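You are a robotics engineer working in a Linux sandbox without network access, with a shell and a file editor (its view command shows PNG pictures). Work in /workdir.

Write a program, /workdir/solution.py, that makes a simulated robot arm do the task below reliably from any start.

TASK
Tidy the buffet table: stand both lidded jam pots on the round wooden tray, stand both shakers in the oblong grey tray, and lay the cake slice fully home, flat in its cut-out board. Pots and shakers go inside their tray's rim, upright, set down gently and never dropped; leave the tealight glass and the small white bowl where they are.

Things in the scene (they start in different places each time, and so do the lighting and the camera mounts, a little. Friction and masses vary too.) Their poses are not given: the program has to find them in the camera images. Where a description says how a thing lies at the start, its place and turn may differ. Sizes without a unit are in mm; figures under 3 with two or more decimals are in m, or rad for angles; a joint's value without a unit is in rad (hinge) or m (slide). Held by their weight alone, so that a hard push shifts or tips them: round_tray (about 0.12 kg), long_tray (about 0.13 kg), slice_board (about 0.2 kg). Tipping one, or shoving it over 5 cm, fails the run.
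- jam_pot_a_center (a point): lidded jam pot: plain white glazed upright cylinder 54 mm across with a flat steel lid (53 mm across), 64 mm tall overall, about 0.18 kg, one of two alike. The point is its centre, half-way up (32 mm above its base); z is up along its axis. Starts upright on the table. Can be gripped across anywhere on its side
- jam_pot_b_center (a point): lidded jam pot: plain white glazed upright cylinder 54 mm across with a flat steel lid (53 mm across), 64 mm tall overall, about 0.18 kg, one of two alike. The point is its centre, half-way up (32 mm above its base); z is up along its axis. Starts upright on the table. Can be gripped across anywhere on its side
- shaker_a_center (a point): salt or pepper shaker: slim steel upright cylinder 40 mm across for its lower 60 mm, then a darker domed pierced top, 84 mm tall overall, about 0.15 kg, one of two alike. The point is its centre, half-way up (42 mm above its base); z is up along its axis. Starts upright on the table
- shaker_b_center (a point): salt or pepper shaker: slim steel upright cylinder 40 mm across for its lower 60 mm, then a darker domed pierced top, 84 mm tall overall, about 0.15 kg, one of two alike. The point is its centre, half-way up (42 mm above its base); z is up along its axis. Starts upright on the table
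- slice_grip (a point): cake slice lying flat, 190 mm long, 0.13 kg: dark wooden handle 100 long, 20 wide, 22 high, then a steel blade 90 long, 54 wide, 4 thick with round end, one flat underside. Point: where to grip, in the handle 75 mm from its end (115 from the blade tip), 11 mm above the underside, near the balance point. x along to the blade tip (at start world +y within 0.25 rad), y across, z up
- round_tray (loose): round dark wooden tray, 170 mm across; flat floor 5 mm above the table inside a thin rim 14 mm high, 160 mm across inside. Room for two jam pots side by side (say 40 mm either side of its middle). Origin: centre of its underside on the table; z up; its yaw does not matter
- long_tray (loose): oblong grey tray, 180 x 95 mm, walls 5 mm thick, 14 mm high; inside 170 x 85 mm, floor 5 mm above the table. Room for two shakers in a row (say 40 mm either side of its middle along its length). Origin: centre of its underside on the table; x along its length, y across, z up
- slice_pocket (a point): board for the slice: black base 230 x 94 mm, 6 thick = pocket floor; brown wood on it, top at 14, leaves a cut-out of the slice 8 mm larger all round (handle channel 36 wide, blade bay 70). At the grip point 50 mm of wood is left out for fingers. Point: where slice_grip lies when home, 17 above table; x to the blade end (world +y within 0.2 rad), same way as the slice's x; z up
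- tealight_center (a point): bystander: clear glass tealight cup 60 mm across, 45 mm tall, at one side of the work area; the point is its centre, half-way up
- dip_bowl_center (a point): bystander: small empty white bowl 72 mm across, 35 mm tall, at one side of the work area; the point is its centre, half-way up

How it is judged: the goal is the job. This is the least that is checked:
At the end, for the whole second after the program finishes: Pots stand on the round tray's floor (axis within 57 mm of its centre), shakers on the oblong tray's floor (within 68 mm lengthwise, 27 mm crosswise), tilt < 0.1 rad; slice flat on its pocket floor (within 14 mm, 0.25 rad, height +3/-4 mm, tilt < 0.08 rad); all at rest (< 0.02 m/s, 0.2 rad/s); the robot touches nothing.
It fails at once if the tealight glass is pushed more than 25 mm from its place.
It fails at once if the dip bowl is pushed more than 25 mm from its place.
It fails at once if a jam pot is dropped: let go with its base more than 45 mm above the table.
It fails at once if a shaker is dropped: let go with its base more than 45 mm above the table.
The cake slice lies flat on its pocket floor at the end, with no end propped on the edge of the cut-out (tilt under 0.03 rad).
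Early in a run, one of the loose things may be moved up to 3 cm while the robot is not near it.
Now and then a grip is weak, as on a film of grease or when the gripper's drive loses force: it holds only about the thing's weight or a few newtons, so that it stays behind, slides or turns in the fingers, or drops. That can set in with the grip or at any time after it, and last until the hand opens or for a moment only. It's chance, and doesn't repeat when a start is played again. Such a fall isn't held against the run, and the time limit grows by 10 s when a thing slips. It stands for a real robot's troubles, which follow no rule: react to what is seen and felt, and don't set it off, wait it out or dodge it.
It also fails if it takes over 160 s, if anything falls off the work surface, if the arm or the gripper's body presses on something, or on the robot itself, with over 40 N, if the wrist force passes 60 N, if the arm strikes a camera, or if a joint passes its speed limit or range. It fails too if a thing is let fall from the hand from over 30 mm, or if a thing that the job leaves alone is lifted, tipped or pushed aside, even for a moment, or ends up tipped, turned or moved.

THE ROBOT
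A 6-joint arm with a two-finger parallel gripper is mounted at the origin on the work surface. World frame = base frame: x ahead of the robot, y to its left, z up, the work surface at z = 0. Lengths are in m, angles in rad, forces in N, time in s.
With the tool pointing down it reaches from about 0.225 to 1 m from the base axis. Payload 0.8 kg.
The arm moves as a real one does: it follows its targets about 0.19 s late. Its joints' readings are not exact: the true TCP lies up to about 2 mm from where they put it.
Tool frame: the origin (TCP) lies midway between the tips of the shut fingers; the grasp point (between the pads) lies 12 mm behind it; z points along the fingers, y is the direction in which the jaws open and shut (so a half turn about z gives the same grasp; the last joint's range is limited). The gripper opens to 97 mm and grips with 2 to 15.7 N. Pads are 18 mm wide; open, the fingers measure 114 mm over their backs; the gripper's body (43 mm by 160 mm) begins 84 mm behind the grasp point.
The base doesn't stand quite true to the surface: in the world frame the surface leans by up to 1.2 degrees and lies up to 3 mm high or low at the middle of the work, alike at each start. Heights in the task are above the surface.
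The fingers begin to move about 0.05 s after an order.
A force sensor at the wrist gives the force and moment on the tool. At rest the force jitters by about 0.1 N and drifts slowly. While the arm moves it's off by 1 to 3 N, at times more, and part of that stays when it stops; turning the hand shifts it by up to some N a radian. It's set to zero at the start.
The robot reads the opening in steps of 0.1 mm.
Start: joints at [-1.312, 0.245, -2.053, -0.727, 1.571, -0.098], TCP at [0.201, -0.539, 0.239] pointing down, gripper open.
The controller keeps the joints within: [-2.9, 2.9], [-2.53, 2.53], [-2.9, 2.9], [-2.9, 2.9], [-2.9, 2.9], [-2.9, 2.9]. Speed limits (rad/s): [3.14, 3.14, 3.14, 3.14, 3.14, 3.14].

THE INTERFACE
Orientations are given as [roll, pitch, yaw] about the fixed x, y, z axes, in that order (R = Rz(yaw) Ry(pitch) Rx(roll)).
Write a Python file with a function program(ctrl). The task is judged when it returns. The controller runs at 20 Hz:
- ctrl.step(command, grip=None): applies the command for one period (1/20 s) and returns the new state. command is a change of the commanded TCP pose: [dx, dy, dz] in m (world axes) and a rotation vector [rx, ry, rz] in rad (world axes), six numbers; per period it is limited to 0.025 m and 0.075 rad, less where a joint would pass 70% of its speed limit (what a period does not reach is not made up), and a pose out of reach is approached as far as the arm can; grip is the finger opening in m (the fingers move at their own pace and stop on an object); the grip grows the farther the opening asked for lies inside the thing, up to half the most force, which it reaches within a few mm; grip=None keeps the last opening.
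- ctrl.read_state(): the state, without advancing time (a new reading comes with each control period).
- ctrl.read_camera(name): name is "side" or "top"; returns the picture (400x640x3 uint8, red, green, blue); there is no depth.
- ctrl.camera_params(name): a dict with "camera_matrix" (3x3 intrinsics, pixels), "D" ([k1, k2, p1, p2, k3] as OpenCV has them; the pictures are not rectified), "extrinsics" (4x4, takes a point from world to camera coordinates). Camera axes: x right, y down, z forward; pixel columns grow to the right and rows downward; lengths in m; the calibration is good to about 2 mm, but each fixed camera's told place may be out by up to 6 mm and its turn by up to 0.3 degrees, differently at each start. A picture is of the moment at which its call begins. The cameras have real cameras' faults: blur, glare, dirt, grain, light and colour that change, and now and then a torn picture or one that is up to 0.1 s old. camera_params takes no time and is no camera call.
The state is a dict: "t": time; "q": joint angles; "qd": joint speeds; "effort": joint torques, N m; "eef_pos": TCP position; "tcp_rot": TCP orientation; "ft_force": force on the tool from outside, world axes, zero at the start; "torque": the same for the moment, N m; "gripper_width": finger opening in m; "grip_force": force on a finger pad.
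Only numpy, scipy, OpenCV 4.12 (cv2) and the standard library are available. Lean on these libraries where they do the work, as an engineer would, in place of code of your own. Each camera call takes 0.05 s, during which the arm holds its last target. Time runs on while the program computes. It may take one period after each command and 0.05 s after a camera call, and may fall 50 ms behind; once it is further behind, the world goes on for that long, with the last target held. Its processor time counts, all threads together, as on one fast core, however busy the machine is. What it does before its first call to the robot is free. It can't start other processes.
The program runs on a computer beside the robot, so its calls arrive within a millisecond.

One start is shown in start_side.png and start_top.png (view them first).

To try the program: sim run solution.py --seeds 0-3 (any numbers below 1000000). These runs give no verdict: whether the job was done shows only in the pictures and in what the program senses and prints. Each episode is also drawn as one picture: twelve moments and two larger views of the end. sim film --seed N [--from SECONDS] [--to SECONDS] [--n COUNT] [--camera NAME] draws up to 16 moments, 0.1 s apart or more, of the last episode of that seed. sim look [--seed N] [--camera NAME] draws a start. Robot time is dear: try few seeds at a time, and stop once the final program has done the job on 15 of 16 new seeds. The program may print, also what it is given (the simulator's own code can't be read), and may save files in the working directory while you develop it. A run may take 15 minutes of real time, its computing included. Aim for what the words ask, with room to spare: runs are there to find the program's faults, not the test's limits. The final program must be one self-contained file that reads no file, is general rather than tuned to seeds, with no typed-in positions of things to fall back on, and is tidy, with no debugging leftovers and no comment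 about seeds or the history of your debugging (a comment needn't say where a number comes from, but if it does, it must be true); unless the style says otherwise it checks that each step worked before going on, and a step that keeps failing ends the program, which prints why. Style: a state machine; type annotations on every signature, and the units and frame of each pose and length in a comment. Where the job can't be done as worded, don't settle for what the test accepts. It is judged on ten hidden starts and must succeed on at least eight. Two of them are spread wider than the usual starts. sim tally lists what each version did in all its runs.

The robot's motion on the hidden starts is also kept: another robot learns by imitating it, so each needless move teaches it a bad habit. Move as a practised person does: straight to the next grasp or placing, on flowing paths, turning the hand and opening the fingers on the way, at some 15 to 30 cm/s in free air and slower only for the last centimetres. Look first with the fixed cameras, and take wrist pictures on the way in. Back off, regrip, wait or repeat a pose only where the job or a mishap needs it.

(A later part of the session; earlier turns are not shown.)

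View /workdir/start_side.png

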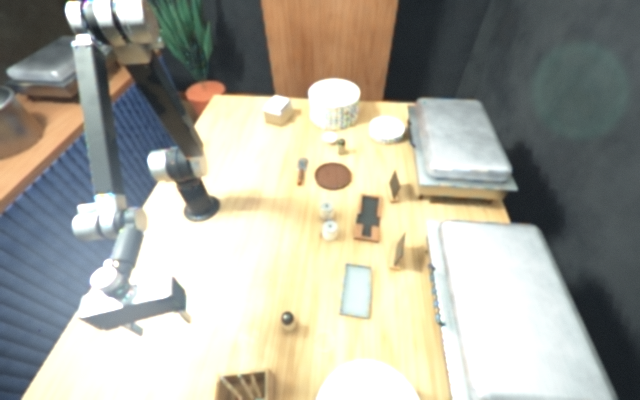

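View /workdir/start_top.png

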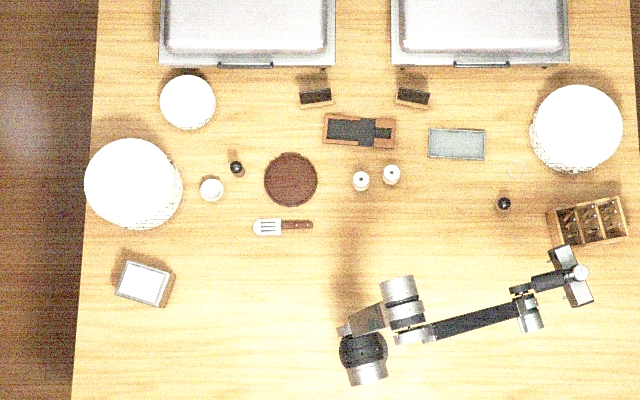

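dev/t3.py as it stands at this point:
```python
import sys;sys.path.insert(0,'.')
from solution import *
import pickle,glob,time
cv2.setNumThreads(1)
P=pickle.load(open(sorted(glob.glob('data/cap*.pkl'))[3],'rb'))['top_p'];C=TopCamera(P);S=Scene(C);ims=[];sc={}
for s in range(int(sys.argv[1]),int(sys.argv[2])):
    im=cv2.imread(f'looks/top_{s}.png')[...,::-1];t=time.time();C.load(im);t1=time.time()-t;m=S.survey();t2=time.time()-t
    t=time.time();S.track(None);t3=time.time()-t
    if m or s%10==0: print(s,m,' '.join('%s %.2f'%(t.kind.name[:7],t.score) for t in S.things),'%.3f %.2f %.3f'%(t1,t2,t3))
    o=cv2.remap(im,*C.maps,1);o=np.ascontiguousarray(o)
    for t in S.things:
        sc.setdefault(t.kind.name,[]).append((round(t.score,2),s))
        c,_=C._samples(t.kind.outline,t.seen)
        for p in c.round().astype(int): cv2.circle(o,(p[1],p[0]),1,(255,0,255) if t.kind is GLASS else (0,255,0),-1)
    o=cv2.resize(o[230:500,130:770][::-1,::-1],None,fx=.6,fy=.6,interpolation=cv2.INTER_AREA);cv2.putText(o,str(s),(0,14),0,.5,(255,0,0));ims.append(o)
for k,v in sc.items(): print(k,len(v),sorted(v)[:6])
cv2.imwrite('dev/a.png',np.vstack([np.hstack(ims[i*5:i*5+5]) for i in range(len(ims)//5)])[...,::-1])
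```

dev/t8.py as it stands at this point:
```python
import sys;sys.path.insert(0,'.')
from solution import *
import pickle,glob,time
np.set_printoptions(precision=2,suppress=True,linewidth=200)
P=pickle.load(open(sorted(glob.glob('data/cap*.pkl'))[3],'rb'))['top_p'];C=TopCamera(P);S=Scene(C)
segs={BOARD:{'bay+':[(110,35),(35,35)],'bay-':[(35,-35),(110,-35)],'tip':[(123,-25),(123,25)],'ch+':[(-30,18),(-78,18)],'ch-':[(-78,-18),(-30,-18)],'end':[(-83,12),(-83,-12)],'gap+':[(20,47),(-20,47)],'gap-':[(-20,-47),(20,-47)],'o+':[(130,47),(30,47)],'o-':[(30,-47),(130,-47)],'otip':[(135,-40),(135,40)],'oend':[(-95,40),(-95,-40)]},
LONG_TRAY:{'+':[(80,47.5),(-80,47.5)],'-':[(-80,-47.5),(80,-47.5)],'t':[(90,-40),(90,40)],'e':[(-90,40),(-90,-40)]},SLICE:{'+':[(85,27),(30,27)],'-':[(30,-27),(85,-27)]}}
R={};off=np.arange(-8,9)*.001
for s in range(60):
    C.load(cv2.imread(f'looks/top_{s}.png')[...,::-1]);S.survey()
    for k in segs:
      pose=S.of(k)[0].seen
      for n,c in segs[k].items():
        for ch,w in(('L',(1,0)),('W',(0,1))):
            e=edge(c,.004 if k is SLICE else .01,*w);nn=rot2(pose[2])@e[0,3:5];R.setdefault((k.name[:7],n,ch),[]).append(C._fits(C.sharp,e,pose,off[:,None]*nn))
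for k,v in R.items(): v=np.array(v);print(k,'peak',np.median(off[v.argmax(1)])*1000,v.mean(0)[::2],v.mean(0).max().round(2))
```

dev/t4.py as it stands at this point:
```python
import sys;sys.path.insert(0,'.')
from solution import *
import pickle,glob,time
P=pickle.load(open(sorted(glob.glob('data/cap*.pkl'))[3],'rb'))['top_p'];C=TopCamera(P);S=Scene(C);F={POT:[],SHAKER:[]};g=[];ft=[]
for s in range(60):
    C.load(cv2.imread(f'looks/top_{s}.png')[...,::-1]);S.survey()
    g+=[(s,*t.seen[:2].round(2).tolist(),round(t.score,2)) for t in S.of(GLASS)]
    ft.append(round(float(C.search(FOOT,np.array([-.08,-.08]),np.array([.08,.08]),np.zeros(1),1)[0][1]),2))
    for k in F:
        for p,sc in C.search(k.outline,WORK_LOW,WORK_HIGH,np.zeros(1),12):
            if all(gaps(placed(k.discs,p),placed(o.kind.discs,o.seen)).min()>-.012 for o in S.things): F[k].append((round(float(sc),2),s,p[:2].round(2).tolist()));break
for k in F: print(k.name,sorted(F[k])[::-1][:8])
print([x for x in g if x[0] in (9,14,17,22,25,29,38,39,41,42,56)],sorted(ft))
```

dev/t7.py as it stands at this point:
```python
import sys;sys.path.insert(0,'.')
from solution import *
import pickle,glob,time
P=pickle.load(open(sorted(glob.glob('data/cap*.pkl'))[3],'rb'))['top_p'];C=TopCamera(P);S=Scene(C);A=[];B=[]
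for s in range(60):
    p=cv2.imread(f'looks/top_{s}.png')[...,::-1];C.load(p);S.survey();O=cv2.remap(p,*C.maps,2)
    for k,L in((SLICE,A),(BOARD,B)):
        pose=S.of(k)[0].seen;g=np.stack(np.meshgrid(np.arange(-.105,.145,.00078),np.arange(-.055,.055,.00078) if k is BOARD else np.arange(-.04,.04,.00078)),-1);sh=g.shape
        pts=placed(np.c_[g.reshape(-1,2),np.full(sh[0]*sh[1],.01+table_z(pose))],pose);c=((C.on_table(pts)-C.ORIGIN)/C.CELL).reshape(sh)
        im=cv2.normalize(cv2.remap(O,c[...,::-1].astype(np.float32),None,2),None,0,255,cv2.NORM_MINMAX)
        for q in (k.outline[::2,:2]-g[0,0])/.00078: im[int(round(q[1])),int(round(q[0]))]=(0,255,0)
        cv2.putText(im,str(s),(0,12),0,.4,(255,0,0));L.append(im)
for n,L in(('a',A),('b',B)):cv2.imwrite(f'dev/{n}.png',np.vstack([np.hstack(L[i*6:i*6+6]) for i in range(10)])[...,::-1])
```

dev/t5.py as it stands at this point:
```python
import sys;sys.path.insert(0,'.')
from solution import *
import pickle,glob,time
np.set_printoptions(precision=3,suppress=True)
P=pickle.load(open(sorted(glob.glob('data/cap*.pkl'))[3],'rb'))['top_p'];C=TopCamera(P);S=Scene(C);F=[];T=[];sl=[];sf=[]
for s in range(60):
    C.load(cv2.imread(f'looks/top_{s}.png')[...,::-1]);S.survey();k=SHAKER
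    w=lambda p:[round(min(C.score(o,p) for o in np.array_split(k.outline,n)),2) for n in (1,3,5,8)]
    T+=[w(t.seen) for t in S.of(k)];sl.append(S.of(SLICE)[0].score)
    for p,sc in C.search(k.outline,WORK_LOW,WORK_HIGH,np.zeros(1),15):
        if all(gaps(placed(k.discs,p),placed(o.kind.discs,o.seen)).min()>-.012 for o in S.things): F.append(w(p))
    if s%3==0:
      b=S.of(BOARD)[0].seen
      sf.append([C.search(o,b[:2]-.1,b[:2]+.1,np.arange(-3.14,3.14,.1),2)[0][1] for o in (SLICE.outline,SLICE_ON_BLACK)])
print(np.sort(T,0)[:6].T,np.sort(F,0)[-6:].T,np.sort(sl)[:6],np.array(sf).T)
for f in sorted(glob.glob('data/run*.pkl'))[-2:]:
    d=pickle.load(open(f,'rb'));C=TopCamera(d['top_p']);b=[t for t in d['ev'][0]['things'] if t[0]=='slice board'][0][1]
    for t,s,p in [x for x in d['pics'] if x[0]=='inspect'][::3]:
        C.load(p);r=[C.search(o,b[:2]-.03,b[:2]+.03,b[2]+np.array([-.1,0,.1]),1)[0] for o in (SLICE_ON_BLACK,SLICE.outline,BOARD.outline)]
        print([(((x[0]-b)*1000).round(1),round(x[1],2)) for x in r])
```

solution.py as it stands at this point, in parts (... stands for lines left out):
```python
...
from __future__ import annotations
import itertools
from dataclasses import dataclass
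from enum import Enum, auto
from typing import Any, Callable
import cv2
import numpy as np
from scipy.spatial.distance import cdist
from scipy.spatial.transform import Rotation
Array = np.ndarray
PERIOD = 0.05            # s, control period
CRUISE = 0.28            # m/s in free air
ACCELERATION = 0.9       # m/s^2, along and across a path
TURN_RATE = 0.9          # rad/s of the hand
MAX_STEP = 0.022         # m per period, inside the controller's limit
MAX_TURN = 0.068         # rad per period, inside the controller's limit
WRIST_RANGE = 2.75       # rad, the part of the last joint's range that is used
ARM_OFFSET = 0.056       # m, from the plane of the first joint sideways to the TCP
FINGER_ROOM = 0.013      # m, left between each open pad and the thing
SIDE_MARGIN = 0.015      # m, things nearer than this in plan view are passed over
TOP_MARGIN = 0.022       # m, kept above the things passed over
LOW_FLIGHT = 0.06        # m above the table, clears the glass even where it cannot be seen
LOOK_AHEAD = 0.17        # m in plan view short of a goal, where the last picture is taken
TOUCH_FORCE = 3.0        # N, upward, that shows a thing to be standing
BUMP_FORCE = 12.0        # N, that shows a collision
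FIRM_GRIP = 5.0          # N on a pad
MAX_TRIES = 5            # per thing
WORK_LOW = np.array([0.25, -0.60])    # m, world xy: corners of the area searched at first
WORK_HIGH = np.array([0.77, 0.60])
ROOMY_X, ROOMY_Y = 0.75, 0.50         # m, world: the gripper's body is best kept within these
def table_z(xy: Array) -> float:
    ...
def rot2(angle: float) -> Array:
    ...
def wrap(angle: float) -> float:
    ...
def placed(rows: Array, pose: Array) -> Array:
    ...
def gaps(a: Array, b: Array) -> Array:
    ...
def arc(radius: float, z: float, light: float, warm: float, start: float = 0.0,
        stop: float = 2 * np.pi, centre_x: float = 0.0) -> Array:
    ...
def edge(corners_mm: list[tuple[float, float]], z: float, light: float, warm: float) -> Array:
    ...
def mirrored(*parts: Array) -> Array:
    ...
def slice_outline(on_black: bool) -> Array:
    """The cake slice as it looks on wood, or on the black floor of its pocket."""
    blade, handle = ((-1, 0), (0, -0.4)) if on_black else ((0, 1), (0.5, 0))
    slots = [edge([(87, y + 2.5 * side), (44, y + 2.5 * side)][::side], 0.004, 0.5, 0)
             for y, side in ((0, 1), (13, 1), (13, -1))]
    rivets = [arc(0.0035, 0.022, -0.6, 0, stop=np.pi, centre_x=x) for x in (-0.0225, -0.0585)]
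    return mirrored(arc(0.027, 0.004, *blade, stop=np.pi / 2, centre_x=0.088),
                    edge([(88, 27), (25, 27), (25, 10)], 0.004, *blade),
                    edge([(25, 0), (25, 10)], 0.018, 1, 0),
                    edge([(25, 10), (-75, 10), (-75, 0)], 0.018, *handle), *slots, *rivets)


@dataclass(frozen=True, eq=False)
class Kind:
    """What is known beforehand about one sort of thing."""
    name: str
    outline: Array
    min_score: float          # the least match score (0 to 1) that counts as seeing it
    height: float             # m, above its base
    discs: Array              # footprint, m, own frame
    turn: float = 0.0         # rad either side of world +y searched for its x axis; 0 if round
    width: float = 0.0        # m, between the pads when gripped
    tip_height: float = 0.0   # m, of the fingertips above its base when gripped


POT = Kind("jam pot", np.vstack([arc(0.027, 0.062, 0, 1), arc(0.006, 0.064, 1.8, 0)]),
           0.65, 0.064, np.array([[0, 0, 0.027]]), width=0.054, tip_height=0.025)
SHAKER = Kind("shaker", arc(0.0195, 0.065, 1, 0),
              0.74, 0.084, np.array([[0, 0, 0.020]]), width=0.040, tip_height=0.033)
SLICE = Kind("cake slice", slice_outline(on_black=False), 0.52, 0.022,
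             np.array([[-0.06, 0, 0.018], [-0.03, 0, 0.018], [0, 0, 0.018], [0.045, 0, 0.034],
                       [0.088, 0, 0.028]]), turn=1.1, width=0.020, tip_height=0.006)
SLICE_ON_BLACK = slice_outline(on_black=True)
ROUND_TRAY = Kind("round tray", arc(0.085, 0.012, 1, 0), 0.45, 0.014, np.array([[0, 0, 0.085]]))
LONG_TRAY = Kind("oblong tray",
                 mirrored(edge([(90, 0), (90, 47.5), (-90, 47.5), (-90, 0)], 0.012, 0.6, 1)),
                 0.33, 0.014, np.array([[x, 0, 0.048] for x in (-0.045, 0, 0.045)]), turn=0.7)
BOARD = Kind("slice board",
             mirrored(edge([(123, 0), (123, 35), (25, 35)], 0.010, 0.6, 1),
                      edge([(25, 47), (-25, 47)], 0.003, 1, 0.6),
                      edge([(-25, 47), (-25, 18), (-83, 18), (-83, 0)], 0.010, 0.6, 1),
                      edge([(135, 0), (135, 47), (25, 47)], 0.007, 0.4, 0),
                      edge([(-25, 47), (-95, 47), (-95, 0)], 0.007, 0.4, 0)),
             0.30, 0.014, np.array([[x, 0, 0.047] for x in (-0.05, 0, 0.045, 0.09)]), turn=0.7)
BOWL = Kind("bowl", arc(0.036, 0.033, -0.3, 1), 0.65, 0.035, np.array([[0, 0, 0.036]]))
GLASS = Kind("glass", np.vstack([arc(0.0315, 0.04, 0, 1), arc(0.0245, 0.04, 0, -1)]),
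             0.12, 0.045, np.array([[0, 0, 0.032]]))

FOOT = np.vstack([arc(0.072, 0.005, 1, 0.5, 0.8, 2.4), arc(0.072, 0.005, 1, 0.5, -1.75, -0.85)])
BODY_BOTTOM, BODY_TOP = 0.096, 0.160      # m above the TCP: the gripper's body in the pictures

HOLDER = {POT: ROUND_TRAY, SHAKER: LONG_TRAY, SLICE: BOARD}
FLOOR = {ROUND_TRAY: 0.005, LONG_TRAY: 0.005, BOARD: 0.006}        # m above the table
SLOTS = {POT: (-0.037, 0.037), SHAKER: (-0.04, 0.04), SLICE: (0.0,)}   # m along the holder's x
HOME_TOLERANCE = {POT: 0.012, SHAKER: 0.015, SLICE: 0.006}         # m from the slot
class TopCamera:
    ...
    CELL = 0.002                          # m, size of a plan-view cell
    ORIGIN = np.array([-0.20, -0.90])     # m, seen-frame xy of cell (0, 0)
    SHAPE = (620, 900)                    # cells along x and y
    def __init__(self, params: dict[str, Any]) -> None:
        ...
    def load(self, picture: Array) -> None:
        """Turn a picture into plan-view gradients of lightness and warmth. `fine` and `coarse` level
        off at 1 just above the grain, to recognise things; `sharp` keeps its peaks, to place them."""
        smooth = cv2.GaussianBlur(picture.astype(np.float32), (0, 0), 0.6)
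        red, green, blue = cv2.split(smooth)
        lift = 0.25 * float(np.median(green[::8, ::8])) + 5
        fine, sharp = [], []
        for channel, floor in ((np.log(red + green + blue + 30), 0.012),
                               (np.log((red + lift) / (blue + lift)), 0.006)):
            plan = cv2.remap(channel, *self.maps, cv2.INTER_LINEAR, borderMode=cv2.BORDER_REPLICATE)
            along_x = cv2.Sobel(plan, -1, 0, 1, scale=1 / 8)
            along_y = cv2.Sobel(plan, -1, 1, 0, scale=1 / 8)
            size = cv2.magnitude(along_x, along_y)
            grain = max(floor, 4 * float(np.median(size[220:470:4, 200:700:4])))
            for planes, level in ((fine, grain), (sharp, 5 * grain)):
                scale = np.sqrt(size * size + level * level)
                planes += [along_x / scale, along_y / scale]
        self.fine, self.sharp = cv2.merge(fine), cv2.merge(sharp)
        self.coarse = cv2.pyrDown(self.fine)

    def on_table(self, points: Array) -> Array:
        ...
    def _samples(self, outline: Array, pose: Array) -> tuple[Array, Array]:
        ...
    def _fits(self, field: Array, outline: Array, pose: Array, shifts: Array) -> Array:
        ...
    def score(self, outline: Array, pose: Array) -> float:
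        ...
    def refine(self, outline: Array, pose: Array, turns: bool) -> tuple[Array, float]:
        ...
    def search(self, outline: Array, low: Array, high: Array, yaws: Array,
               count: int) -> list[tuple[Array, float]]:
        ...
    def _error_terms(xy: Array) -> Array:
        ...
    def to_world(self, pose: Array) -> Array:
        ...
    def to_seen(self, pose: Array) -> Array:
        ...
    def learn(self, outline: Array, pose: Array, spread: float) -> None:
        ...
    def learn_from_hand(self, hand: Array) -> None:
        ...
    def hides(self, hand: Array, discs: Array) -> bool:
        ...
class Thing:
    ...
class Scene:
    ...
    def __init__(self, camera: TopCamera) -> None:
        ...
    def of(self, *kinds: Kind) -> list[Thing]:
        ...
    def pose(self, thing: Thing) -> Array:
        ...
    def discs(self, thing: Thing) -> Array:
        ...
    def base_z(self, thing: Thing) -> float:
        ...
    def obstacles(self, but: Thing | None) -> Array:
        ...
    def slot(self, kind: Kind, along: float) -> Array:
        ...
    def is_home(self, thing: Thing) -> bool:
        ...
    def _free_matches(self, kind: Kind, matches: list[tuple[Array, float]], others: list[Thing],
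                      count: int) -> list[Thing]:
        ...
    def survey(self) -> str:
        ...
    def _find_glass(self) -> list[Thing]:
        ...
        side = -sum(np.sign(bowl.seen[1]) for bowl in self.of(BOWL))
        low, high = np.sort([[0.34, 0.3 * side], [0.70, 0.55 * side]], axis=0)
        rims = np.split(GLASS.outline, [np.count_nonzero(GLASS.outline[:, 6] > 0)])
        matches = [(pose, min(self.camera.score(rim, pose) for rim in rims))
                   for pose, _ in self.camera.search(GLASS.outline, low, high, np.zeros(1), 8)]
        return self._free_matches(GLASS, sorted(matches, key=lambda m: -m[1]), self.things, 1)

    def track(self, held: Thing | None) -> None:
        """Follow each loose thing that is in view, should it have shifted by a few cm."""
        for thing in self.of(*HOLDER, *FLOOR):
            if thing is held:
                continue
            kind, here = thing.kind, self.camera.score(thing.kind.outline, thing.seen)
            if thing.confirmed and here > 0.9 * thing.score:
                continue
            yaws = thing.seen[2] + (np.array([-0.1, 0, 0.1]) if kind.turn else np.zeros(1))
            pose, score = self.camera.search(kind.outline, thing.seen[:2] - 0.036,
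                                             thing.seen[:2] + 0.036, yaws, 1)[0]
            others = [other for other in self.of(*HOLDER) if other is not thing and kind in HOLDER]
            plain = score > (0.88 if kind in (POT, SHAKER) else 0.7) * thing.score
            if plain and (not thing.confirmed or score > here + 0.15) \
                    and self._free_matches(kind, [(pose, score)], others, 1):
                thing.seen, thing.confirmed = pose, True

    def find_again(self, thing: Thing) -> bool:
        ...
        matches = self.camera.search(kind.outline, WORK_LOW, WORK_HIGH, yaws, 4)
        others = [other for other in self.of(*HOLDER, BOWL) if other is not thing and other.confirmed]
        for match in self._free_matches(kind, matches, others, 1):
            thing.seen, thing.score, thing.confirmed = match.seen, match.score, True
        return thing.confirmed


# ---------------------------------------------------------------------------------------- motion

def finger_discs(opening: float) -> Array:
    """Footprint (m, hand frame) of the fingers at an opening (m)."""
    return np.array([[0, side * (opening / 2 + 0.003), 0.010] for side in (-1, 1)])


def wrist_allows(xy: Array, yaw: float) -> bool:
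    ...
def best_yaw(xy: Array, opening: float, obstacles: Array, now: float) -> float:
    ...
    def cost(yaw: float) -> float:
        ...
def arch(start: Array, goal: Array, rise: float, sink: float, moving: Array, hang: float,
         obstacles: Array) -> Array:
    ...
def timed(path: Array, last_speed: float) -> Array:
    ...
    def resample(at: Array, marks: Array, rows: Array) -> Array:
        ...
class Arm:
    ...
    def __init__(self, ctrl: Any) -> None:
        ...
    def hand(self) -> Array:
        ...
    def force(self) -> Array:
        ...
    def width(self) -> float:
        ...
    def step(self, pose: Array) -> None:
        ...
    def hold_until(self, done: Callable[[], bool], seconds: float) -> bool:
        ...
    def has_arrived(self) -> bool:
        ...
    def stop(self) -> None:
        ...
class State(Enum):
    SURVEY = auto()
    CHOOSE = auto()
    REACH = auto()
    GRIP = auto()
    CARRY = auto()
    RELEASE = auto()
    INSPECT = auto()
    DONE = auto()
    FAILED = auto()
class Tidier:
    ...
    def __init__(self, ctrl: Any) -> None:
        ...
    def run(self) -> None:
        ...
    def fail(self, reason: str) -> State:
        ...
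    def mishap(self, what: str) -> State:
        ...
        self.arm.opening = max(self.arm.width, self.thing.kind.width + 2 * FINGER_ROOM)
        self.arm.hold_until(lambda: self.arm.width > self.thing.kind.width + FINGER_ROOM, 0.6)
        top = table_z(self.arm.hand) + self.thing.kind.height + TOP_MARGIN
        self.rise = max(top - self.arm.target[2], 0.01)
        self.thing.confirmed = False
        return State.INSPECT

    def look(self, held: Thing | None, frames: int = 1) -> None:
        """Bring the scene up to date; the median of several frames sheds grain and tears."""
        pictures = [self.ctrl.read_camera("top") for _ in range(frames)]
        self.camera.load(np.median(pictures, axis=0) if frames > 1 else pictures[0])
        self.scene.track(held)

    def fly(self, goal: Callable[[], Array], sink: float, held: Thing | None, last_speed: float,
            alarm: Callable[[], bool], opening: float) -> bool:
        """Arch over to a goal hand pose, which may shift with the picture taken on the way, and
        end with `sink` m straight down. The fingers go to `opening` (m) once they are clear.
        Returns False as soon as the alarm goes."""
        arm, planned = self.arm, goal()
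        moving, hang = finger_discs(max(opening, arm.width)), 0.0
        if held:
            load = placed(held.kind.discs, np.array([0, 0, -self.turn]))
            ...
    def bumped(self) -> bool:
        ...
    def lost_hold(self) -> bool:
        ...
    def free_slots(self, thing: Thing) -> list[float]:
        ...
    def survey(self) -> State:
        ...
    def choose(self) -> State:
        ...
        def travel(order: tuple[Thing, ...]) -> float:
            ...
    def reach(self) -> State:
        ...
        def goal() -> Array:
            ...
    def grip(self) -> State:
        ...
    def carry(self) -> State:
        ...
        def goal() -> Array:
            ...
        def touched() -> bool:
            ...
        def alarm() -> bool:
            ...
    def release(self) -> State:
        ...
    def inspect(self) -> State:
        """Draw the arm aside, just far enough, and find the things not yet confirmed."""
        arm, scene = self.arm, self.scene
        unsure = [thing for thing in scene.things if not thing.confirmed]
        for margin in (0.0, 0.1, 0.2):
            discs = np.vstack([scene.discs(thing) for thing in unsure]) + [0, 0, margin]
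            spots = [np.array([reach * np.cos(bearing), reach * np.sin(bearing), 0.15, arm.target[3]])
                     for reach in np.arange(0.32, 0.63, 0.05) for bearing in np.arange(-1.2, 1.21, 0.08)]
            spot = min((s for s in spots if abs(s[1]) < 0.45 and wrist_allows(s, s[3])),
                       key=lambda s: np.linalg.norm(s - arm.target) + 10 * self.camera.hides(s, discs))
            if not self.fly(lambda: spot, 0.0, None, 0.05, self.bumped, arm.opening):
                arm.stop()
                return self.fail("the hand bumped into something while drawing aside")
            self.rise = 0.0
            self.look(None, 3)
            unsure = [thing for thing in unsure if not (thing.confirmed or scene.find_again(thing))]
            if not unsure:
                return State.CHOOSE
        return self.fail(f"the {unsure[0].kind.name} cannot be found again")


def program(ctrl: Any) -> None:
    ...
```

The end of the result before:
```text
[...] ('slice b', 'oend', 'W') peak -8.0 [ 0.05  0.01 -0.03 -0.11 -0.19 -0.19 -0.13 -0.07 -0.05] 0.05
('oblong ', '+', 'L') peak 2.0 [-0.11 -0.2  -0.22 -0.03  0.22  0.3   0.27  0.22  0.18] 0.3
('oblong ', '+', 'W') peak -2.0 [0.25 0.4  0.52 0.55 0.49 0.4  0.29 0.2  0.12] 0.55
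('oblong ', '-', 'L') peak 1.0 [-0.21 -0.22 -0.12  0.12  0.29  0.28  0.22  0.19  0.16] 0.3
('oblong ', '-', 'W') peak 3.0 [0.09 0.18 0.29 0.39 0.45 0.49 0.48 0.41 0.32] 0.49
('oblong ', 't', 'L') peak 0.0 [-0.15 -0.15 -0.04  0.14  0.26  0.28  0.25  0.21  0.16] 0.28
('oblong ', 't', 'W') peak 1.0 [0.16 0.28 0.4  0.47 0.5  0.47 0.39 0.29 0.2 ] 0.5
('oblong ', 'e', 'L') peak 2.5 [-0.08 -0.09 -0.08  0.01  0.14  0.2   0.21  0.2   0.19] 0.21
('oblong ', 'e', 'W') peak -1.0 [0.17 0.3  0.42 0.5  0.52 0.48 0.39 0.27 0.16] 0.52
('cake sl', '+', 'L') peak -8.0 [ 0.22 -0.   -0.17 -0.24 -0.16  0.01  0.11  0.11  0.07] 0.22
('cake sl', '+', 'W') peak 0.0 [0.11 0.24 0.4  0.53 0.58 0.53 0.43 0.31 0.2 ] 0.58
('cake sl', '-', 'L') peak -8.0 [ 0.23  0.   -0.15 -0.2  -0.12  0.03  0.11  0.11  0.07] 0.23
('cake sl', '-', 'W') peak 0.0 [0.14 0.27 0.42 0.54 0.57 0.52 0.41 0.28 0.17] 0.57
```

```bash
cd /workdir; python3 - <<'E'
s=open('solution.py').read()
a=s.index("        red, green, blue = cv2.split(smooth)");b=s.index("            plan = cv2.remap(channel")
s=s[:a]+'''        grey = cv2.cvtColor(smooth, cv2.COLOR_RGB2GRAY) + 10
        warmth = (smooth[..., 0] - smooth[..., 2]) / np.median(grey[::8, ::8])
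        fine, sharp = [], []
        for channel, floor in ((np.log(grey), 0.012), (warmth, 0.005)):
'''+s[b:]
s=s.replace("0.010, 0.6, 1)","0.010, 1, 0.4)").replace("0.003, 1, 0.6)","0.003, 1, 0.4)")
s=s.replace('''(-83, 0)], 0.010, 1, 0.4),
                      edge([(135, 0), (135, 47), (25, 47)], 0.007, 0.4, 0),
                      edge([(-25, 47), (-95, 47), (-95, 0)], 0.007, 0.4, 0)),''','''(-83, 0)], 0.010, 1, 0.4)),''')
s=s.replace("edge([(123, 0), (123, 35), (25, 35)]","edge([(123, 0), (123, 35), (25, 35), (25, 47)]")
open('solution.py','w').write(s)
E
python3 dev/t3.py 0 60; python3 dev/t8.py;python3 dev/t4.py; python3 dev/t7.py; python3 dev/t5.py | tail -10
```

View /workdir/dev/b.png

```text
0  round t 0.90 slice b 0.87 oblong  0.86 cake sl 0.93 bowl 0.95 jam pot 0.98 jam pot 0.95 shaker 0.99 shaker 0.84 glass 0.23 0.041 0.69 0.000
10  round t 0.96 slice b 0.94 oblong  0.85 cake sl 0.94 bowl 0.95 jam pot 0.97 jam pot 0.96 shaker 0.98 shaker 0.98 glass 0.37 0.018 0.65 0.000
20  round t 0.93 slice b 0.92 oblong  0.85 cake sl 0.91 bowl 0.95 jam pot 0.97 jam pot 0.97 shaker 0.98 shaker 0.97 glass 0.38 0.020 0.68 0.000
30  round t 0.80 slice b 0.94 oblong  0.84 cake sl 0.92 bowl 0.98 jam pot 0.98 jam pot 0.98 shaker 0.99 shaker 0.99 glass 0.51 0.016 0.66 0.000
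40  round t 0.96 slice b 0.94 oblong  0.89 cake sl 0.94 bowl 0.96 jam pot 0.98 jam pot 0.97 shaker 0.98 shaker 0.98 glass 0.48 0.020 0.68 0.000
50  round t 0.96 slice b 0.93 oblong  0.82 cake sl 0.93 bowl 0.96 jam pot 0.97 jam pot 0.97 shaker 0.98 shaker 0.97 glass 0.53 0.016 0.69 0.000
round tray 60 [(0.77, 23), (0.78, 39), (0.8, 30), (0.81, 48), (0.82, 27), (0.86, 53)]
slice board 60 [(0.85, 23), (0.86, 14), (0.87, 0), (0.87, 36), (0.87, 39), (0.89, 38)]
oblong tray 60 [(0.49, 56), (0.71, 31), (0.71, 35), (0.72, 6), (0.74, 9), (0.74, 18)]
cake slice 60 [(0.78, 56), (0.81, 41), (0.82, 1), (0.82, 28), (0.82, 38), (0.83, 14)]
bowl 60 [(0.66, 51), (0.75, 44), (0.76, 34), (0.83, 31), (0.86, 9), (0.87, 3)]
jam pot 120 [(0.79, 56), (0.8, 9), (0.81, 9), (0.81, 18), (0.85, 18), (0.85, 54)]
shaker 120 [(0.84, 0), (0.92, 39), (0.93, 39), (0.96, 1), (0.96, 13), (0.96, 59)]
glass 59 [(0.16, 9), (0.19, 28), (0.22, 25), (0.23, 0), (0.24, 37), (0.25, 51)]
('slice b', 'bay+', 'L') peak -1.0 [-0.13  0.04  0.39  0.65  0.7   0.54  0.26  0.02 -0.18] 0.7
('slice b', 'bay+', 'W') peak -1.0 [ 0.42  0.59  0.71  0.77  0.77  0.71  0.57  0.29 -0.05] 0.77
('slice b', 'bay-', 'L') peak -0.5 [-0.14  0.06  0.4   0.66  0.72  0.59  0.31  0.07 -0.03] 0.72
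('slice b', 'bay-', 'W') peak -1.0 [0.45 0.61 0.72 0.77 0.77 0.72 0.61 0.4  0.14] 0.77
('slice b', 'tip', 'L') peak 2.0 [-0.15 -0.18 -0.05  0.32  0.65  0.74  0.62  0.33  0.06] 0.74
('slice b', 'tip', 'W') peak 2.0 [0.18 0.36 0.55 0.69 0.76 0.78 0.74 0.63 0.4 ] 0.78
('slice b', 'ch+', 'L') peak -1.0 [-0.12  0.08  0.44  0.68  0.7   0.53  0.25  0.07  0.01] 0.72
('slice b', 'ch+', 'W') peak -1.0 [0.41 0.59 0.7  0.76 0.76 0.72 0.61 0.45 0.27] 0.77
('slice b', 'ch-', 'L') peak 0.0 [-0.13  0.07  0.41  0.66  0.72  0.6   0.31  0.08 -0.02] 0.72
('slice b', 'ch-', 'W') peak -1.0 [0.43 0.59 0.7  0.75 0.76 0.71 0.62 0.47 0.28] 0.76
('slice b', 'end', 'L') peak -2.0 [ 0.05  0.42  0.69  0.74  0.58  0.28  0.05 -0.08 -0.13] 0.74
('slice b', 'end', 'W') peak -2.0 [ 0.56  0.7   0.76  0.77  0.73  0.6   0.35  0.04 -0.18] 0.78
('slice b', 'gap+', 'L') peak 2.0 [-0.03 -0.02  0.09  0.31  0.56  0.7   0.65  0.47  0.27] 0.7
('slice b', 'gap+', 'W') peak 3.0 [0.15 0.28 0.45 0.6  0.69 0.73 0.73 0.68 0.58] 0.74
('slice b', 'gap-', 'L') peak -2.0 [0.12 0.38 0.62 0.72 0.67 0.47 0.26 0.13 0.06] 0.72
('slice b', 'gap-', 'W') peak -2.0 [0.51 0.64 0.71 0.73 0.72 0.66 0.55 0.41 0.26] 0.73
('slice b', 'o+', 'L') peak 5.0 [ 0.25  0.01 -0.18 -0.33 -0.27  0.04  0.32  0.37  0.3 ] 0.37
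('slice b', 'o+', 'W') peak -8.0 [ 0.54  0.25 -0.07 -0.26 -0.3  -0.23 -0.07  0.11  0.23] 0.54
('slice b', 'o-', 'L') peak 0.0 [ 0.29  0.06 -0.03 -0.01  0.08  0.18  0.22  0.21  0.17] 0.29
('slice b', 'o-', 'W') peak -8.0 [ 0.57  0.37  0.12 -0.05 -0.12 -0.09 -0.02  0.06  0.11] 0.57
('slice b', 'otip', 'L') peak -8.0 [ 0.54  0.28  0.05 -0.06 -0.07  0.01  0.14  0.22  0.23] 0.54
('slice b', 'otip', 'W') peak -8.0 [ 0.65  0.54  0.32  0.05 -0.13 -0.18 -0.12 -0.02  0.1 ] 0.65
('slice b', 'oend', 'L') peak 3.5 [ 0.   -0.07 -0.11 -0.07  0.07  0.18  0.22  0.22  0.22] 0.22
('slice b', 'oend', 'W') peak 8.0 [ 0.06 -0.12 -0.23 -0.25 -0.19 -0.07  0.06  0.17  0.22] 0.22
('oblong ', '+', 'L') peak 1.0 [-0.12 -0.22 -0.18  0.07  0.3   0.33  0.27  0.22  0.19] 0.33
('oblong ', '+', 'W') peak -1.0 [0.41 0.54 0.64 0.69 0.71 0.69 0.63 0.54 0.43] 0.71
('oblong ', '-', 'L') peak 1.0 [-0.19 -0.23 -0.16  0.09  0.32  0.34  0.27  0.22  0.18] 0.35
('oblong ', '-', 'W') peak 4.0 [0.12 0.24 0.4  0.57 0.68 0.74 0.74 0.71 0.65] 0.74
('oblong ', 't', 'L') peak 0.0 [-0.16 -0.17 -0.05  0.17  0.33  0.34  0.28  0.22  0.16] 0.35
('oblong ', 't', 'W') peak 1.0 [0.27 0.4  0.55 0.66 0.73 0.74 0.7  0.63 0.52] 0.74
('oblong ', 'e', 'L') peak 2.0 [-0.08 -0.12 -0.12  0.04  0.21  0.26  0.24  0.22  0.21] 0.26
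('oblong ', 'e', 'W') peak 0.0 [0.28 0.42 0.56 0.66 0.71 0.72 0.68 0.61 0.51] 0.72
('cake sl', '+', 'L') peak -8.0 [ 0.23  0.01 -0.15 -0.21 -0.12  0.05  0.14  0.14  0.09] 0.23
('cake sl', '+', 'W') peak 1.0 [0.29 0.46 0.62 0.72 0.77 0.77 0.72 0.61 0.46] 0.77
('cake sl', '-', 'L') peak -8.0 [ 0.24  0.01 -0.13 -0.17 -0.07  0.07  0.14  0.12  0.08] 0.24
('cake sl', '-', 'W') peak 0.0 [0.33 0.51 0.65 0.74 0.77 0.75 0.69 0.57 0.4 ] 0.77
jam pot [(0.66, 38, [0.4, -0.6]), (0.66, 36, [0.41, -0.6]), (0.63, 34, [0.69, 0.48]), (0.63, 21, [0.41, -0.6]), (0.62, 42, [0.39, -0.6]), (0.61, 51, [0.42, 0.56]), (0.61, 24, [0.77, 0.11]), (0.61, 19, [0.62, -0.53])]
shaker [(0.85, 9, [0.77, 0.17]), (0.8, 18, [0.48, -0.35]), (0.79, 5, [0.41, -0.6]), (0.77, 15, [0.38, -0.23]), (0.76, 56, [0.51, 0.55]), (0.74, 52, [0.36, -0.41]), (0.74, 10, [0.37, 0.19]), (0.73, 54, [0.54, 0.44])]
[(9, 0.49, -0.48, 0.16), (14, 0.55, -0.48, 0.56), (17, 0.5, 0.47, 0.37), (22, 0.53, 0.43, 0.42), (25, 0.7, -0.41, 0.22), (29, 0.55, -0.52, 0.49), (38, 0.48, 0.45, 0.46), (39, 0.5, -0.47, 0.52), (41, 0.54, 0.45, 0.45), (42, 0.54, -0.45, 0.46)] [0.69, 0.78, 0.82, 0.82, 0.82, 0.82, 0.84, 0.88, 0.89, 0.89, 0.89, 0.9, 0.9, 0.9, 0.9, 0.91, 0.91, 0.91, 0.92, 0.92, 0.92, 0.93, 0.93, 0.94, 0.94, 0.94, 0.94, 0.94, 0.94, 0.94, 0.94, 0.94, 0.94, 0.95, 0.95, 0.95, 0.95, 0.95, 0.96, 0.96, 0.96, 0.96, 0.96, 0.96, 0.96, 0.96, 0.96, 0.96, 0.96, 0.96, 0.96, 0.96, 0.97, 0.97, 0.97, 0.97, 0.97, 0.97, 0.97, 0.98]
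[(array([-1.2,  1.9,  0. ]), 0.83), (array([ 3.1,  3.1, 56. ]), 0.62), (array([-0.3,  0.5, 28. ]), 0.94)]
[(array([-1.6, -1.7,  0. ]), 0.82), (array([ 2.3, -2.1, 48. ]), 0.63), (array([-0.7,  0.5, 24. ]), 0.93)]
[(array([-1.6,  0.7,  0. ]), 0.82), (array([ 2.7,  0.3, 52. ]), 0.63), (array([-0.3,  0.5, 28. ]), 0.94)]
[(array([-1.6,  1.5,  0. ]), 0.82), (array([ 2.7,  0.7, 52. ]), 0.62), (array([-0.3,  0.5, 28. ]), 0.93)]
[(array([-1.2, -1.3,  0. ]), 0.82), (array([ 3.2, -1.3, 52. ]), 0.63), (array([-0.3,  0.5, 28. ]), 0.94)]
[(array([-0.1,  0.1, -8. ]), 0.83), (array([ -5.6,  11.6, -64. ]), 0.38), (array([ 3. ,  1.6, -8. ]), 0.85)]
[(array([0.3, 0.1, 0. ]), 0.74), (array([16.6, 11.6, 60. ]), 0.39), (array([ 3.8,  1.7, -4. ]), 0.66)]
[(array([0.3, 0.1, 0. ]), 0.85), (array([ -5.6,  12. , -64. ]), 0.36), (array([3.4, 1.7, 0. ]), 0.9)]
[(array([ 3.5, -8.3,  4. ]), 0.83), (array([ -4.9,  13.6, -88. ]), 0.39), (array([ -1.4,   1.3, -32. ]), 0.82)]
[(array([-0.9, -0.3, -4. ]), 0.84), (array([ -7.6,  13.2, -76. ]), 0.39), (array([ -3. ,   1.2, -48. ]), 0.85)]
```

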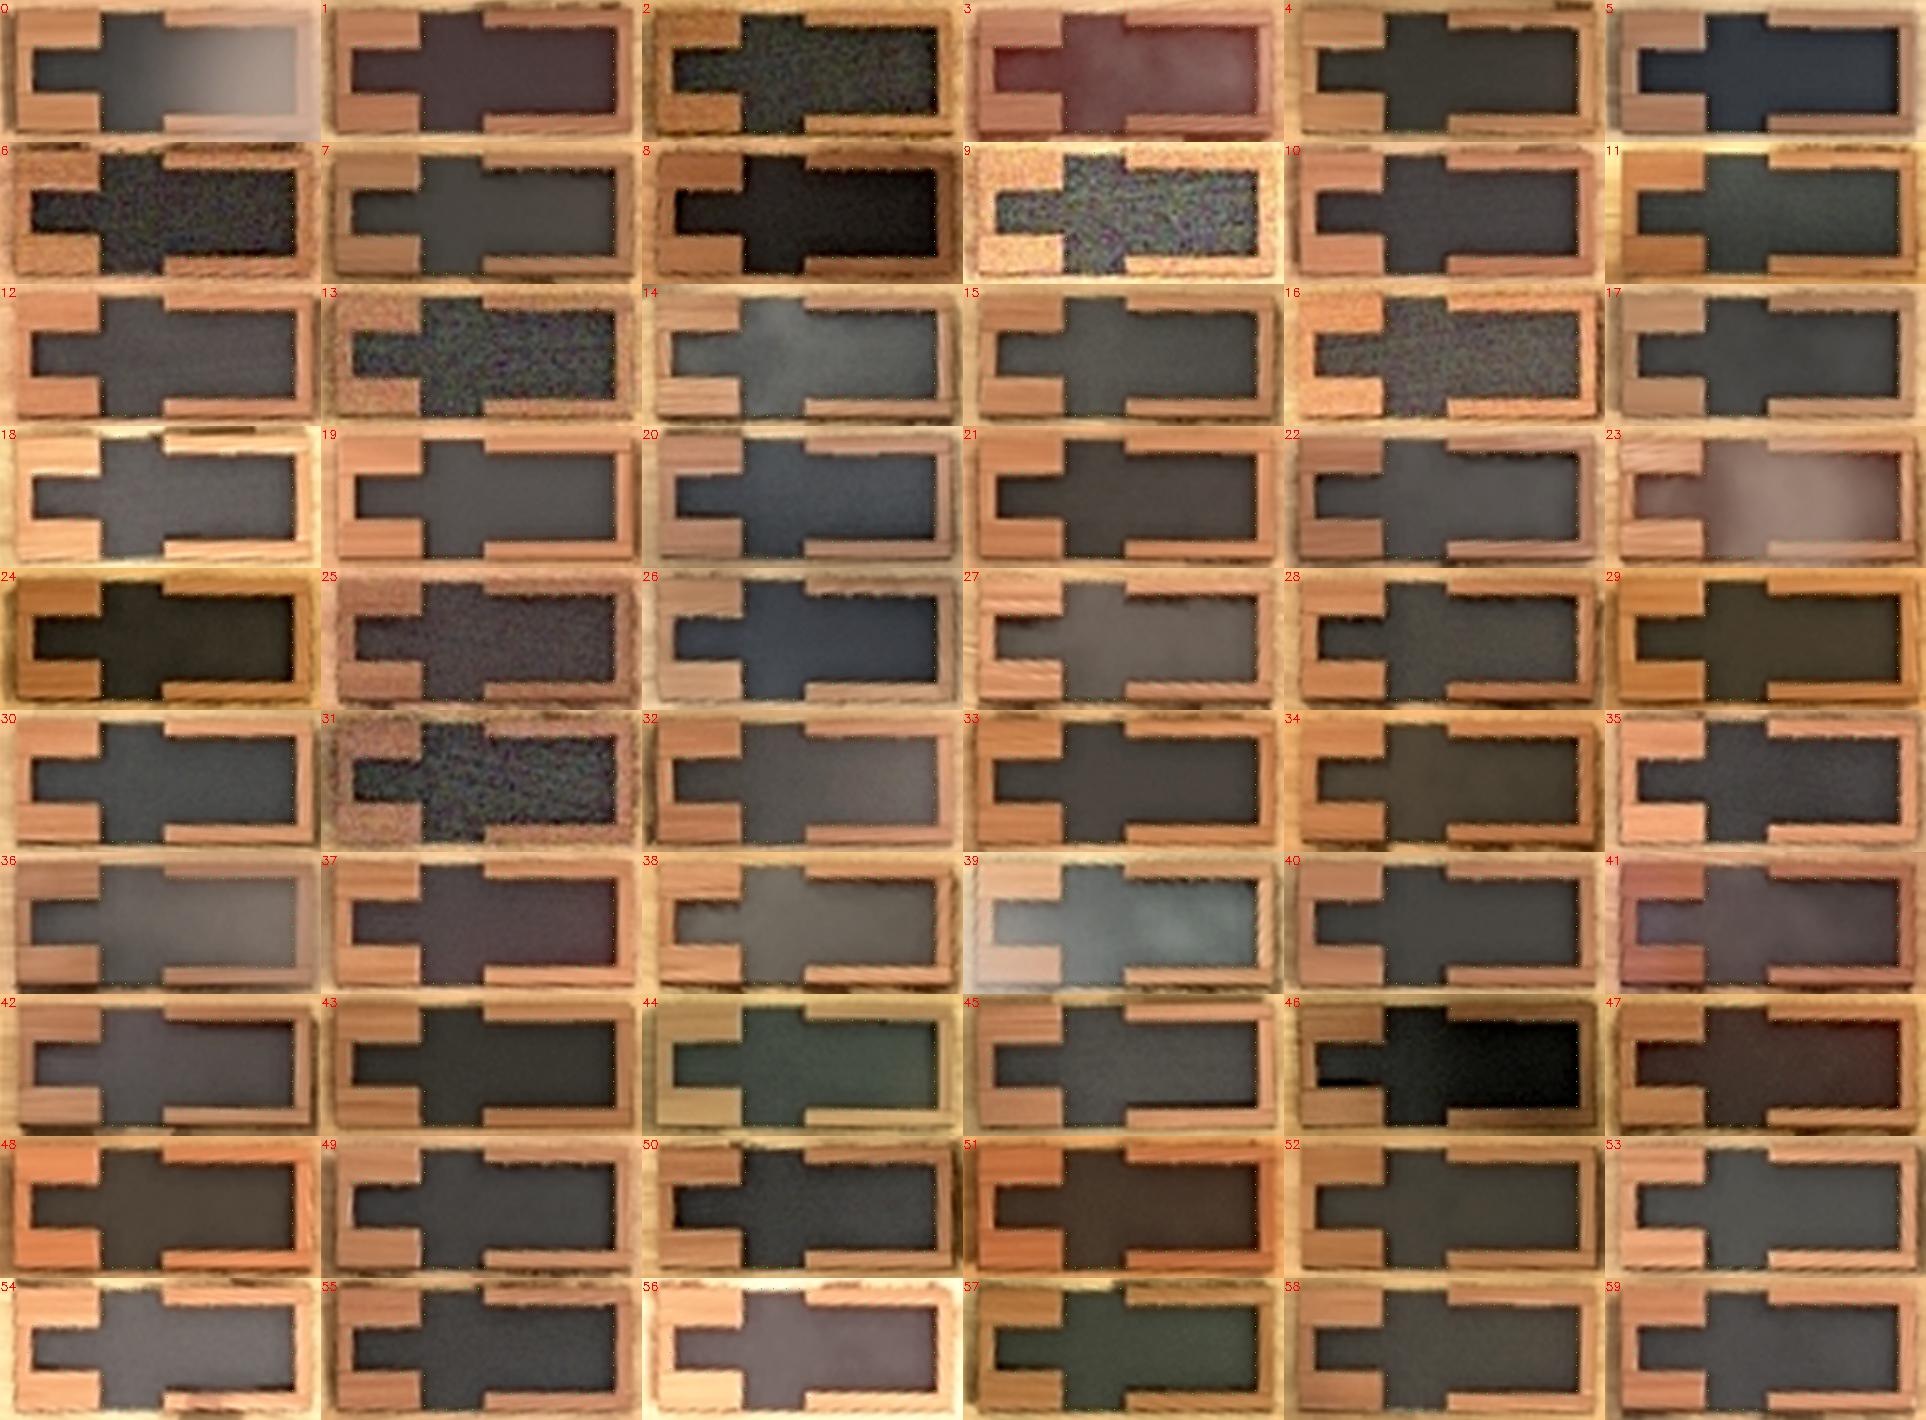

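```bash
cd /workdir; python3 - <<'E'
s=open('solution.py').read()
s=s.replace("(25, 35), (25, 47)]","(21, 35), (21, 47)]").replace("edge([(25, 47), (-25, 47)], 0.003","edge([(21, 47), (-28, 47)], 0.003").replace("edge([(-25, 47), (-25, 18),","edge([(-28, 47), (-28, 18),")
s=s.replace("0.30, 0.014","0.55, 0.014").replace("0.33, 0.014","0.38, 0.014").replace("0.65, 0.064","0.70, 0.064").replace("0.65, 0.035","0.60, 0.035")
a=s.index("    def track(self");b=s.index("# ---------------------------------------------------------------------------------------- motion")
s=s[:a]+'''    def track(self, hand: Array, held: Thing | None) -> bool:
        """Follow each loose thing that is in view of the camera with the arm at a hand pose;
        returns whether one of them has shifted."""
        camera, shifted = self.camera, False
        for thing in self.of(*HOLDER, *FLOOR):
            if thing is held:
                continue
            kind, outline = thing.kind, thing.kind.outline
            if kind is SLICE and np.linalg.norm(thing.seen[:2] - self.of(BOARD)[0].seen[:2]) < 0.02:
                outline = SLICE_ON_BLACK
            pose, score = camera.refine(outline, thing.seen, kind.turn > 0)
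            in_view = not camera.hides(hand, self.discs(thing))
            plain = score > 0.93 * thing.score or (in_view and not thing.confirmed and score > kind.min_score)
            if not plain and thing.confirmed:
                yaws = thing.seen[2] + (np.array([-0.15, 0, 0.15]) if kind.turn else np.zeros(1))
                here = camera.score(outline, thing.seen)
                pose, score = camera.search(outline, thing.seen[:2] - 0.036, thing.seen[:2] + 0.036, yaws, 1)[0]
                others = [other for other in self.of(*HOLDER) if other is not thing and kind in HOLDER]
                plain = (score > max(here + 0.15, (0.9 if kind in (POT, SHAKER) else 0.7) * thing.score)
                         and bool(self._free_matches(kind, [(pose, score)], others, 1)))
            if plain:
                shifted |= thing.confirmed and np.linalg.norm(pose[:2] - thing.seen[:2]) > 0.003
                thing.seen, thing.confirmed = pose, True
        return bool(shifted)

    def find_again(self, thing: Thing, hand: Array, reach: float) -> bool:
        """Look for a thing at any turn within `reach` (m) of where it was left, clear of the arm
        at a hand pose."""
        kind = thing.kind
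        yaws = np.arange(-np.pi, np.pi, 0.1) if kind.turn else np.zeros(1)
        low, high = (np.clip(thing.seen[:2] + way * reach, WORK_LOW, WORK_HIGH) for way in (-1, 1))
        matches = [match for outline in ([kind.outline, SLICE_ON_BLACK] if kind is SLICE else [kind.outline])
                   for match in self.camera.search(outline, low, high, yaws, 4)
                   if not self.camera.hides(hand, placed(kind.discs, match[0]))]
        others = [other for other in self.of(*HOLDER, BOWL) if other is not thing and other.confirmed]
        for match in self._free_matches(kind, sorted(matches, key=lambda m: -m[1]), others, 1):
            thing.seen, thing.score, thing.confirmed = match.seen, match.score, True
        return thing.confirmed


'''+s[b:]
a=s.index("    def look(self");b=s.index("    def fly(")
s=s[:a]+'''    def look(self, held: Thing | None, frames: int = 1) -> None:
        """Bring the scene up to date. The median of several frames sheds grain and tears; a thing
        that seems to have shifted is looked at again."""
        for _ in range(3):
            pictures = [self.ctrl.read_camera("top") for _ in range(frames)]
            self.camera.load(np.median(pictures, axis=0) if frames > 1 else pictures[0])
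            if not self.scene.track(self.arm.hand, held):
                break

'''+s[b:]
s=s.replace("for margin in (0.0, 0.1, 0.2):","for margin in (0.02, 0.12, 0.25):")
s=s.replace('''            self.look(None, 3)
            unsure = [thing for thing in unsure if not (thing.confirmed or scene.find_again(thing))]''','''            arm.hold_until(lambda: np.linalg.norm(arm.hand - arm.target) < 0.01, 0.5)
            self.look(None, 3)
            unsure = [thing for thing in unsure
                      if not (thing.confirmed or scene.find_again(thing, arm.hand, 0.1 + margin))]''')
open('solution.py','w').write(s)
E
python3 dev/t8.py | head -12 | grep "'L'"; sim run dev/rec.py --seeds 3-6
```

```text
('slice b', 'bay+', 'L') peak -1.0 [-0.13  0.04  0.39  0.65  0.7   0.54  0.26  0.02 -0.18] 0.7
('slice b', 'bay-', 'L') peak 0.0 [-0.14  0.06  0.41  0.66  0.72  0.59  0.31  0.07 -0.03] 0.72
('slice b', 'tip', 'L') peak 1.0 [-0.18 -0.11  0.19  0.57  0.73  0.68  0.42  0.13 -0.04] 0.73
('slice b', 'ch+', 'L') peak -1.0 [-0.12  0.07  0.43  0.67  0.7   0.53  0.25  0.07  0.01] 0.71
('slice b', 'ch-', 'L') peak 0.0 [-0.13  0.06  0.41  0.66  0.72  0.59  0.31  0.08 -0.02] 0.72
('slice b', 'end', 'L') peak -1.0 [-0.12  0.13  0.53  0.73  0.72  0.51  0.2  -0.   -0.1 ] 0.75
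seed 3: ran (33.72 s, 0.72 s of it while the program computed)
  peaks (forces smoothed over 0.04 s; joint_speed as a share of its limit): {'wrist_N': 3.39, 'joint_speed': 0.23}
  printed:
      0.0 survey CHOOSE  [ 0.2007 -0.5383  0.2377 -1.214 ] w 0.0966 F [0. 0. 0.] err [-2.8 -8.8  0.4  4.1]
      6.7 carry RELEASE jam pot [ 0.6346 -0.054   0.0306 -1.2142] w 0.0539 F [-1.2  0.1  1.3] err [-2.5 -8.9  0.2  5.5]
     13.7 carry RELEASE shaker [ 0.5457 -0.3959  0.0405 -1.2143] w 0.0398 F [-0.3  0.3  1.1] err [-2.6 -8.6  0.3  6.4]
     19.0 carry RELEASE shaker [ 0.5399 -0.3114  0.0399 -1.2143] w 0.0398 F [-0.8  0.6  1.8] err [-2.5 -8.6  0.3  6.8]
     25.1 carry RELEASE jam pot [ 0.6341  0.0202  0.0299 -1.2146] w 0.0536 F [-0.6  0.1  1.5] err [-2.6 -8.6  0.2  7. ]
     30.5 carry RELEASE cake slice [ 0.6449  0.2744  0.0104 -1.3986] w 0.0199 F [-1.1 -0.9  3.4] err [-2.5 -8.6  0.1  7. ]
     32.3 inspect CHOOSE cake slice [ 0.6203  0.056   0.1513 -1.3993] w 0.0460 F [ 0.2 -0.3 -0.1] err [-2.5 -8.6  0.1  7. ]
    Done: everything was seen in its place.
       cake slice True [-1.0, 1.4, 0.3]
       jam pot True [-0.8, -1.3, -1570.6]
       jam pot True [-0.7, -0.5, -1570.6]
       shaker True [0.7, 2.6, -1650.5]
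       shaker True [-0.0, -1.1, -1650.5]
    /workdir/data/run_1799214718378.pkl
seed 4: ran (32.2 s, 0.65 s of it while the program computed)
  peaks (forces smoothed over 0.04 s; joint_speed as a share of its limit): {'wrist_N': 5.23, 'joint_speed': 0.31}
  printed:
      0.0 survey CHOOSE  [ 0.2007 -0.5383  0.2377 -1.214 ] w 0.0966 F [0. 0. 0.] err [-4.3  3.3 -0.7  2. ]
      5.6 carry RELEASE shaker [ 0.6081 -0.4005  0.0407 -1.2141] w 0.0398 F [-0.5  1.   1.9] err [-4.3  3.  -1.2  2.5]
     12.3 carry RELEASE jam pot [ 0.5232  0.3725  0.0272 -0.9144] w 0.0533 F [-0.8 -0.8  2.3] err [-4.   2.8 -2.   3.1]
     17.2 carry RELEASE jam pot [ 0.5232  0.2962  0.0279 -0.9142] w 0.0533 F [-1.  -0.8  3.7] err [-5.1  3.1 -0.2  4.4]
     23.6 carry RELEASE shaker [ 0.6107 -0.3205  0.0402 -0.9142] w 0.0398 F [-0.6  0.3  1.8] err [-5.1  3.1 -0.2  4.4]
     29.1 carry RELEASE cake slice [ 0.6818 -0.0221  0.0123 -1.6667] w 0.0200 F [-1.2  0.6  3. ] err [-5.1  3.1 -0.2  4.4]
     30.8 inspect CHOOSE cake slice [ 0.5935 -0.1886  0.1511 -1.6646] w 0.0460 F [-0.3 -0.   0.6] err [-5.1  3.  -0.5  4.1]
    Done: everything was seen in its place.
       cake slice True [-0.7, 0.2, -20.1]
       jam pot True [0.7, -0.6, -1572.8]
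       jam pot True [-1.5, -0.0, -1571.0]
       shaker True [-2.6, -1.1, -1568.0]
       shaker True [-1.9, 0.5, -1567.0]
    /workdir/data/run_1799214716935.pkl
seed 5: ran (32.62 s, 0.62 s of it while the program computed)
  peaks (forces smoothed over 0.04 s; joint_speed as a share of its limit): {'wrist_N': 4.21, 'joint_speed': 0.21}
  printed:
      0.0 survey CHOOSE  [ 0.2007 -0.5383  0.2377 -1.214 ] w 0.0966 F [0. 0. 0.] err [-0.5 -0.3 -0.8  2.7]
      6.7 carry RELEASE jam pot [ 0.6171  0.1045  0.0294 -1.2143] w 0.0533 F [-0.3 -0.5  2.8] err [-0.4 -0.4 -1.1  3. ]
     11.6 carry RELEASE jam pot [ 0.6159  0.1812  0.029  -1.2141] w 0.0534 F [-0.4 -0.2  1.4] err [ 0.  -0.8 -2.2  3. ]
     17.4 carry RELEASE shaker [ 0.6713 -0.1586  0.0393 -1.2183] w 0.0398 F [-0.5  0.1  2. ] err [-0.  -0.7 -2.1  3.1]
     22.9 carry RELEASE shaker [ 0.6865 -0.0799  0.0387 -1.2185] w 0.0398 F [-0.6 -0.   1.6] err [ 0.  -0.7 -2.1  3.4]
     29.4 carry RELEASE cake slice [ 0.5729 -0.4091  0.0153 -1.5965] w 0.0199 F [-1.1  0.8  5.4] err [-0.2 -0.8 -2.5  3.8]
     31.2 inspect CHOOSE cake slice [ 0.3716 -0.4393  0.1513 -1.5948] w 0.0460 F [ 0.2 -0.2  0.2] err [-0.3 -0.7 -2.6  3.8]
    Done: everything was seen in its place.
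       cake slice True [-1.0, 1.9, -8.2]
       jam pot True [1.1, -1.8, -1571.9]
       jam pot True [0.3, 0.6, -1573.0]
       shaker True [0.7, -0.2, -1380.9]
       shaker True [-0.0, -0.3, -1380.9]
    /workdir/data/run_1799214716942.pkl
seed 6: ran (31.96 s, 0.76 s of it while the program computed)
  peaks (forces smoothed over 0.04 s; joint_speed as a share of its limit): {'wrist_N': 5.35, 'joint_speed': 0.24}
  printed:
      0.0 survey CHOOSE  [ 0.2007 -0.5383  0.2377 -1.214 ] w 0.0966 F [0. 0. 0.] err [ 1.5 -4.3  0.6  3.4]
      5.4 carry RELEASE shaker [ 0.5322 -0.3272  0.0401 -1.2143] w 0.0398 F [-0.8  1.6  3. ] err [ 1.8 -4.4  0.8  4.6]
     10.2 carry RELEASE jam pot [ 0.5322 -0.1319  0.0308 -1.2142] w 0.0537 F [-1.3  0.3  3.9] err [ 2.1 -4.2  0.9  5.6]
     15.7 carry RELEASE shaker [ 0.5368 -0.2481  0.0395 -1.2184] w 0.0398 F [-0.7  0.8  2.8] err [ 2.1 -4.   1.   5.9]
     23.3 carry RELEASE jam pot [ 0.533  -0.0581  0.0306 -1.2181] w 0.0534 F [-1.2  0.5  4.8] err [ 1.7 -4.   1.5  6.5]
     28.7 carry RELEASE cake slice [ 0.6239  0.1395  0.0112 -1.4163] w 0.0199 F [-0.7 -0.1  3. ] err [ 1.6 -4.   1.6  6.5]
     30.4 inspect CHOOSE cake slice [ 0.5234 -0.0368  0.1513 -1.417 ] w 0.0460 F [-0.6 -0.2 -0.1] err [ 1.5 -4.   1.8  6.6]
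    Done: everything was seen in its place.
       cake slice True [-0.3, 0.9, -11.9]
       jam pot True [-0.4, 0.7, -1569.3]
       jam pot True [-0.4, -0.7, -1569.9]
       shaker True [-0.5, 1.1, -1526.0]
       shaker True [0.3, -0.6, -1525.8]
    /workdir/data/run_1799214714579.pkl
seed 3 drawn, picture: /workdir/pics/film_11_3.png
seed 4 drawn, picture: /workdir/pics/film_11_4.png
seed 5 drawn, picture: /workdir/pics/film_11_5.png
seed 6 drawn, picture: /workdir/pics/film_11_6.png
4 run
```

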